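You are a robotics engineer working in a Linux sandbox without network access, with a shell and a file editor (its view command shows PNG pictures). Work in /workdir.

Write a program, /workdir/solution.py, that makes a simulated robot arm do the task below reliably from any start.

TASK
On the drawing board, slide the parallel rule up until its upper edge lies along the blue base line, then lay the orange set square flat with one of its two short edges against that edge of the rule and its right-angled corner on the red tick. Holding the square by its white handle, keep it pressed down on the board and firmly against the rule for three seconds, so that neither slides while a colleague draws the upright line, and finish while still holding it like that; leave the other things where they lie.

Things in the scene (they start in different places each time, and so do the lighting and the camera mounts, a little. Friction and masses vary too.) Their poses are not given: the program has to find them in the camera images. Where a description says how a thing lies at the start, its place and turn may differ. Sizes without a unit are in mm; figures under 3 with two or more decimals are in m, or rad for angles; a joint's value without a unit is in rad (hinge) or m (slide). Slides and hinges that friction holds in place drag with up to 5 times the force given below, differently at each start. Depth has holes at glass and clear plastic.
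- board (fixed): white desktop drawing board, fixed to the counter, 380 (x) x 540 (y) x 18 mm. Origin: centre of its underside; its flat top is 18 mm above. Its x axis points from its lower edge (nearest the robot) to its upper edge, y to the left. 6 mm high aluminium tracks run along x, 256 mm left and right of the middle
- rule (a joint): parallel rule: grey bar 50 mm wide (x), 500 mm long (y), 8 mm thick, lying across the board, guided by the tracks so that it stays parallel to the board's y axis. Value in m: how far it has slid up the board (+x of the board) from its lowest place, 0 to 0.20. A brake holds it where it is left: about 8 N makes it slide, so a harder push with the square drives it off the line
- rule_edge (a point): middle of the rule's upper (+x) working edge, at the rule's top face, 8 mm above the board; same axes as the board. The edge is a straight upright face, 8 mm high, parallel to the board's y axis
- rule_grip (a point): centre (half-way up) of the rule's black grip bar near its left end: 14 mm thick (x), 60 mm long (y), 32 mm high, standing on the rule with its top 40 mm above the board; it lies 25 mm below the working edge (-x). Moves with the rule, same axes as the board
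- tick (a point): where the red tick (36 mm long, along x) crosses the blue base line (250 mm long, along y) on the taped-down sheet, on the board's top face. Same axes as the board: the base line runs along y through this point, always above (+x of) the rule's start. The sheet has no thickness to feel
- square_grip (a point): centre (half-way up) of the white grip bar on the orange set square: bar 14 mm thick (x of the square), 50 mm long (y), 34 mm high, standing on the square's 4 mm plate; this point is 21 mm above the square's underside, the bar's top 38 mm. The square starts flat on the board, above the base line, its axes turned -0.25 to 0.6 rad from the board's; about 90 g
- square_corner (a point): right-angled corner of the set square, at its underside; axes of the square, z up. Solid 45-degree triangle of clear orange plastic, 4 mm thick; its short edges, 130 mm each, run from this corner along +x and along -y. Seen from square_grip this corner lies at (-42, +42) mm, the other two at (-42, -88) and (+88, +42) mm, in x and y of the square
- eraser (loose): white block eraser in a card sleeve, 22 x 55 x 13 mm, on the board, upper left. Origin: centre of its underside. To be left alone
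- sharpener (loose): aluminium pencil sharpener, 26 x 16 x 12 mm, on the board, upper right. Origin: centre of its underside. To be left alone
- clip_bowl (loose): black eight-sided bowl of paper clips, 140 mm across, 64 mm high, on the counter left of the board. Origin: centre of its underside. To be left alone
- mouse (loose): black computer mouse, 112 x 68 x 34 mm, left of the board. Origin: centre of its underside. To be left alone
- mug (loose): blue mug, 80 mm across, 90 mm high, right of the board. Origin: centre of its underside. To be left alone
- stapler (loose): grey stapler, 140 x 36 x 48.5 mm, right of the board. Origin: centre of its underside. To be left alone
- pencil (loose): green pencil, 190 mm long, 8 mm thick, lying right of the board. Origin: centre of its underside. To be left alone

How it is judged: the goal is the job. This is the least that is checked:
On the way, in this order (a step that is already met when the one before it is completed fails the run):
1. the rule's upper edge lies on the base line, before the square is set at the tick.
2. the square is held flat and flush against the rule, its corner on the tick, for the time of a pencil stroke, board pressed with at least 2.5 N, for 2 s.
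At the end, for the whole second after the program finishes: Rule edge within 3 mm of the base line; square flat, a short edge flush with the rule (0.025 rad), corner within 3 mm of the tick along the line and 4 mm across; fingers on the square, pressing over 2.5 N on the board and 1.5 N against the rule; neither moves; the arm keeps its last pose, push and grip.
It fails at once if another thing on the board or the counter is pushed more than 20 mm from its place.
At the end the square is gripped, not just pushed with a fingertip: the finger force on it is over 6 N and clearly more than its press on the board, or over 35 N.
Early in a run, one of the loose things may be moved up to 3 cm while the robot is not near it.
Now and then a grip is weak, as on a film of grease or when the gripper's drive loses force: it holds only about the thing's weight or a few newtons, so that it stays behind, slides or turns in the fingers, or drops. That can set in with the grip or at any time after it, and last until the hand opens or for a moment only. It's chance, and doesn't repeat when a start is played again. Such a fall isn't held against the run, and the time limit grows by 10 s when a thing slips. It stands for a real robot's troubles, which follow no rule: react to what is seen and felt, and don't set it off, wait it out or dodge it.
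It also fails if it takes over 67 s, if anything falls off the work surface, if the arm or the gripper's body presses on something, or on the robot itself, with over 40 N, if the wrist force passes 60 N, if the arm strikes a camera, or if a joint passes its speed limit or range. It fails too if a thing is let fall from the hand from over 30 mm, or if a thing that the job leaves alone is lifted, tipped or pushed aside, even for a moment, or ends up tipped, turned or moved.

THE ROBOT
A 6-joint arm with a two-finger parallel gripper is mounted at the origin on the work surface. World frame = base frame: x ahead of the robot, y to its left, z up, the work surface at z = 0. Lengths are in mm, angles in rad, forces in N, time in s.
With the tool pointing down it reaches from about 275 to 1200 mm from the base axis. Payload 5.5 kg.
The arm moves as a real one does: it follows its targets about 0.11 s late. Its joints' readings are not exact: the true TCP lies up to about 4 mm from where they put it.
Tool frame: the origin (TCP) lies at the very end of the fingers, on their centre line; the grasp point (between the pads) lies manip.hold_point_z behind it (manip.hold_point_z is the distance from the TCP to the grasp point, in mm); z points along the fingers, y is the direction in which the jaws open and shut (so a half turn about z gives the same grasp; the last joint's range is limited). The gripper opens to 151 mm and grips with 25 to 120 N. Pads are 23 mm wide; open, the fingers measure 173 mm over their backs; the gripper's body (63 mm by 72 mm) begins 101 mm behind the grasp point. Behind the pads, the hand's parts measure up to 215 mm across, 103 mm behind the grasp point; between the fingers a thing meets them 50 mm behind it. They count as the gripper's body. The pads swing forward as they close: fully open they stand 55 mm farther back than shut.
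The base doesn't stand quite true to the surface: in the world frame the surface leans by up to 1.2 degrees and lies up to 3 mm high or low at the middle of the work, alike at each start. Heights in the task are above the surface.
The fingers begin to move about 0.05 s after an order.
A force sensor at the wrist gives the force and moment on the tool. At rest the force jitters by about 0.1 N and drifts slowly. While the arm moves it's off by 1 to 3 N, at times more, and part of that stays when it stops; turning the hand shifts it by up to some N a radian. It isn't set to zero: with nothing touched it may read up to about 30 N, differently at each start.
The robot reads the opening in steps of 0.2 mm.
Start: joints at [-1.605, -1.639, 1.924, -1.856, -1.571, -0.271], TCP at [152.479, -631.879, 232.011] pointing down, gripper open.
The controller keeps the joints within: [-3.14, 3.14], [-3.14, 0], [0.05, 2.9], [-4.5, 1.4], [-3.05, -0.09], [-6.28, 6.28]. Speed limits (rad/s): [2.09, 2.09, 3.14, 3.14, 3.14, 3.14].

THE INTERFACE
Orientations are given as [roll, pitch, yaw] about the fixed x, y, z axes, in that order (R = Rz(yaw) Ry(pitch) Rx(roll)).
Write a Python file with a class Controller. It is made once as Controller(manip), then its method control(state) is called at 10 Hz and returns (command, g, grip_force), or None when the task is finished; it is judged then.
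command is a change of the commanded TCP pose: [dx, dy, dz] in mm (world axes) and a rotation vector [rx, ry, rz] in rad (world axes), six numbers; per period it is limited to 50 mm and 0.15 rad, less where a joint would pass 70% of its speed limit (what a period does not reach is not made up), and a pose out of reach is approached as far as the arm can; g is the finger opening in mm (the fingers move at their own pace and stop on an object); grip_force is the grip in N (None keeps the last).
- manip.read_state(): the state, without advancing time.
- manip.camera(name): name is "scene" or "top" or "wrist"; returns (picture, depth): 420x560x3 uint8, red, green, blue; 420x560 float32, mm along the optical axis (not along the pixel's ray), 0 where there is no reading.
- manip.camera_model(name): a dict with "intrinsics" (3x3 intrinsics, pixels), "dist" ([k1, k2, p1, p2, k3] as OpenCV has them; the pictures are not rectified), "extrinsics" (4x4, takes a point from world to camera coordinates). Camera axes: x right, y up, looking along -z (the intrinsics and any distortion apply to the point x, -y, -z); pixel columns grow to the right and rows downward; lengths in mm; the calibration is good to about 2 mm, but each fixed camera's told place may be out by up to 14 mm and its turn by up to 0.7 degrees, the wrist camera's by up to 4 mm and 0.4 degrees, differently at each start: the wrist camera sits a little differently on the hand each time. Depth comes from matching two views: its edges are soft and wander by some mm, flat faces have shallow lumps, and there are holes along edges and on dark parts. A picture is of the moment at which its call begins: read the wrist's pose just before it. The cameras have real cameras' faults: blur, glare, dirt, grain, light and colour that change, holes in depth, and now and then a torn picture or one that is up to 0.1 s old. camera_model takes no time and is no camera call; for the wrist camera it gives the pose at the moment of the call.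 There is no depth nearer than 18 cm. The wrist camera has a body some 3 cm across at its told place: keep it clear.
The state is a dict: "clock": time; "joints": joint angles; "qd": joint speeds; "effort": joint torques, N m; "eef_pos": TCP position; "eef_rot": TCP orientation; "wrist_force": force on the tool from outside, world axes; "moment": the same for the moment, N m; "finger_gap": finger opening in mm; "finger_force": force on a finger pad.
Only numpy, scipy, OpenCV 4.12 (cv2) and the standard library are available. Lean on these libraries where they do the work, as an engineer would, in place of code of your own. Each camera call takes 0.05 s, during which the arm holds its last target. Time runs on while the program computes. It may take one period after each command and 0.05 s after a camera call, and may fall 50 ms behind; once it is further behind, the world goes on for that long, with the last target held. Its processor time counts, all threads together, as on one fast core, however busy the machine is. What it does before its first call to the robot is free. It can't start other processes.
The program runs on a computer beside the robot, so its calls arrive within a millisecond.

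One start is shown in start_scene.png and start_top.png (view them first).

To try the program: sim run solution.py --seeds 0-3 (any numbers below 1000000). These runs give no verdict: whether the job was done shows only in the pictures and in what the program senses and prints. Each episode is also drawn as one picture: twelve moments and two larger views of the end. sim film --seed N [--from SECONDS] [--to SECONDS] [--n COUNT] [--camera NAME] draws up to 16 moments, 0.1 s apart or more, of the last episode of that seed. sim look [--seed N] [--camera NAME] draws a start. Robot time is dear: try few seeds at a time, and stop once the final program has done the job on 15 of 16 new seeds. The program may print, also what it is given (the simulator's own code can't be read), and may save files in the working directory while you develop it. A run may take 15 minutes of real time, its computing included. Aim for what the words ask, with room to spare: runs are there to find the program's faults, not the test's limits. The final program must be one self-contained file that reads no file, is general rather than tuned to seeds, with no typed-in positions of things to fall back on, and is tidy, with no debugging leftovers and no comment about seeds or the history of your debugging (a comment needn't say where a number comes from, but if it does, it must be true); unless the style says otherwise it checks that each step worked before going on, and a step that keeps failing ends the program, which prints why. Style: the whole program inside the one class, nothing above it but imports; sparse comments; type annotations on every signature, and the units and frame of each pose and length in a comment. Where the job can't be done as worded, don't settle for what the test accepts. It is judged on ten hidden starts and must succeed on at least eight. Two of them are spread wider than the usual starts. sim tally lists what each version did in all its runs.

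View /workdir/start_scene.png

View /workdir/start_top.png

```bash
cd /workdir; ls -la; sim --help; sim run --help; sim look --help; sim film --help; nproc
```

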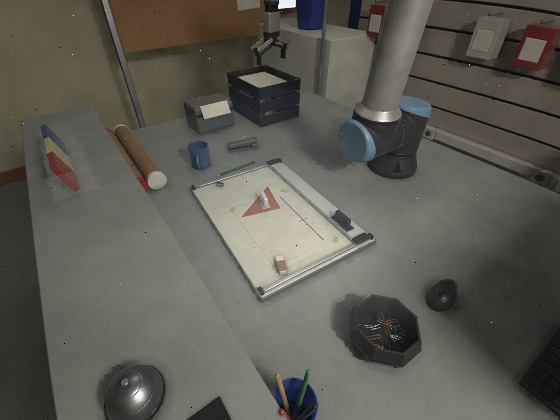

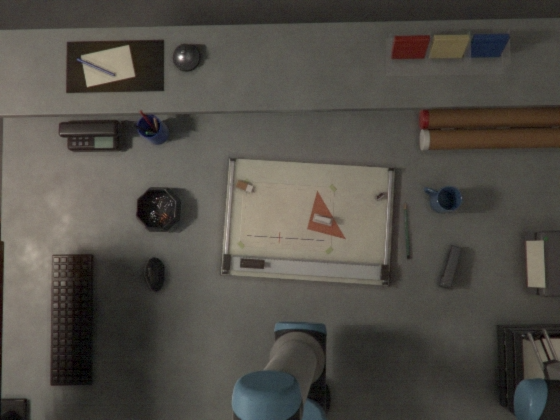

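```text
total 560
drwxr-xr-x  3 agent agent   4096 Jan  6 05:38 .
drwxr-xr-x 23 root  root    4096 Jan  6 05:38 ..
drwxr-xr-x  2 agent agent   4096 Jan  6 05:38 pics
-rw-r--r--  1 agent agent 252561 Jan  1  1970 start_scene.png
-rw-r--r--  1 agent agent 306034 Jan  1  1970 start_top.png
usage: sim [-h] {run,look,film,tally} ...

positional arguments:
  {run,look,film,tally}

options:
  -h, --help            show this help message and exit
usage: sim run [-h] [--seeds SEEDS] [--film] program

positional arguments:
  program

options:
  -h, --help     show this help message and exit
  --seeds SEEDS
  --film
usage: sim look [-h] [--seed SEED] [--camera CAMERA]

options:
  -h, --help       show this help message and exit
  --seed SEED
  --camera CAMERA
usage: sim film [-h] [--seed SEED] [--from START] [--to STOP] [--n N]
                [--camera CAMERA]

options:
  -h, --help       show this help message and exit
  --seed SEED
  --from START
  --to STOP
  --n N
  --camera CAMERA
4
```

```bash
cd /workdir; ls -la . pics; sim tally; mkdir -p d; cat > p0.py <<'E'
import numpy as np, cv2, pickle, time
class Controller:
    def __init__(s, m):
        s.m=m
        np.set_printoptions(precision=3,suppress=True)
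        print(m.hold_point_z, [a for a in dir(m) if not a.startswith('_')])
        print(m.read_state())
        o={}
        for c in ['scene','top','wrist']:
            print(c,m.camera_model(c))
            o[c]=(m.camera_model(c),)+tuple(m.camera(c))
        pickle.dump(o,open('d/s0_%d.pkl'%int(time.time()*1000),'wb'))
    def control(s,st):
        return None
E
sim run p0.py --seeds 0; ls d pics
```

```bash
cd /workdir; for s in 1 2 3 4 5 6; do sim look --seed $s --camera top; done; sim look --seed 0 --camera wrist; ls pics
```

```text
.:
total 560
drwxr-xr-x  3 agent agent   4096 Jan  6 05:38 .
drwxr-xr-x 23 root  root    4096 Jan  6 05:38 ..
drwxr-xr-x  2 agent agent   4096 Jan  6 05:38 pics
-rw-r--r--  1 agent agent 252561 Jan  1  1970 start_scene.png
-rw-r--r--  1 agent agent 306034 Jan  1  1970 start_top.png

pics:
total 8
drwxr-xr-x 2 agent agent 4096 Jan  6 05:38 .
drwxr-xr-x 3 agent agent 4096 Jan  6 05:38 ..
no runs yet
seed 0: ran (1.45 s)
  peaks (forces smoothed over 0.04 s; joint_speed as a share of its limit): {'wrist_N': 0.04, 'joint_speed': 0.0}
  printed:
    18.0 ['Unreachable', 'camera', 'camera_model', 'hold_point_z', 'read_state']
    {'clock': 0.0, 'joints': array([-1.605, -1.639,  1.924, -1.856, -1.571, -0.271]), 'qd': array([ 0.001, -0.001, -0.002, -0.001, -0.002, -0.   ]), 'effort': array([  0.224, -41.814, -46.913,  -4.508,  -0.029,   0.013]), 'eef_pos': array([ 152.466, -631.853,  231.988]), 'eef_rot': array([-3.142,  0.   , -1.334]), 'wrist_force': array([ 2.322,  4.327, -7.239]), 'moment': array([ 0.151, -0.009,  0.044]), 'finger_force': 0.0, 'finger_gap': 150.809}
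    scene {'intrinsics': array([[296.975,   0.   , 276.901],
           [  0.   , 296.17 , 203.384],
           [  0.   ,   0.   ,   1.   ]]), 'dist': array([ 0.057, -0.05 ,  0.   ,  0.   ,  0.   ]), 'extrinsics': array([[   -0.81 ,     0.586,    -0.004,   438.558],
           [   -0.383,    -0.524,     0.761,   172.209],
           [    0.443,     0.618,     0.649, -1234.243],
           [    0.   ,     0.   ,     0.   ,     1.   ]])}
    top {'intrinsics': array([[529.433,   0.   , 294.2  ],
           [  0.   , 529.433, 221.983],
           [  0.   ,   0.   ,   1.   ]]), 'dist': array([-0.002,  0.   ,  0.   ,  0.   ,  0.   ]), 'extrinsics': array([[   -0.013,    -1.   ,     0.018,    -4.097],
           [    0.997,    -0.012,     0.073,  -567.392],
           [   -0.072,     0.019,     0.997, -1679.509],
           [    0.   ,     0.   ,     0.   ,     1.   ]])}
    wrist {'intrinsics': array([[299.688,   0.   , 279.5  ],
           [  0.   , 299.39 , 209.5  ],
           [  0.   ,   0.   ,   1.   ]]), 'dist': array([-0.189,  0.02 ,  0.   ,  0.   ,  0.   ]), 'extrinsics': array([[  -0.972,   -0.235,   -0.   ,   -3.82 ],
           [   0.22 ,   -0.914,   -0.342, -543.336],
           [   0.08 ,   -0.332,    0.94 , -681.14 ],
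           [   0.   ,    0.   ,    0.   ,    1.   ]])}
1 run
d:
s0_1799214229773.pkl

pics:
```

```text
picture: /workdir/pics/look_1.png
picture: /workdir/pics/look_2.png
picture: /workdir/pics/look_3.png
picture: /workdir/pics/look_4.png
picture: /workdir/pics/look_5.png
picture: /workdir/pics/look_6.png
picture: /workdir/pics/look_7.png
look_1.png
look_2.png
look_3.png
look_4.png
look_5.png
look_6.png
look_7.png
```

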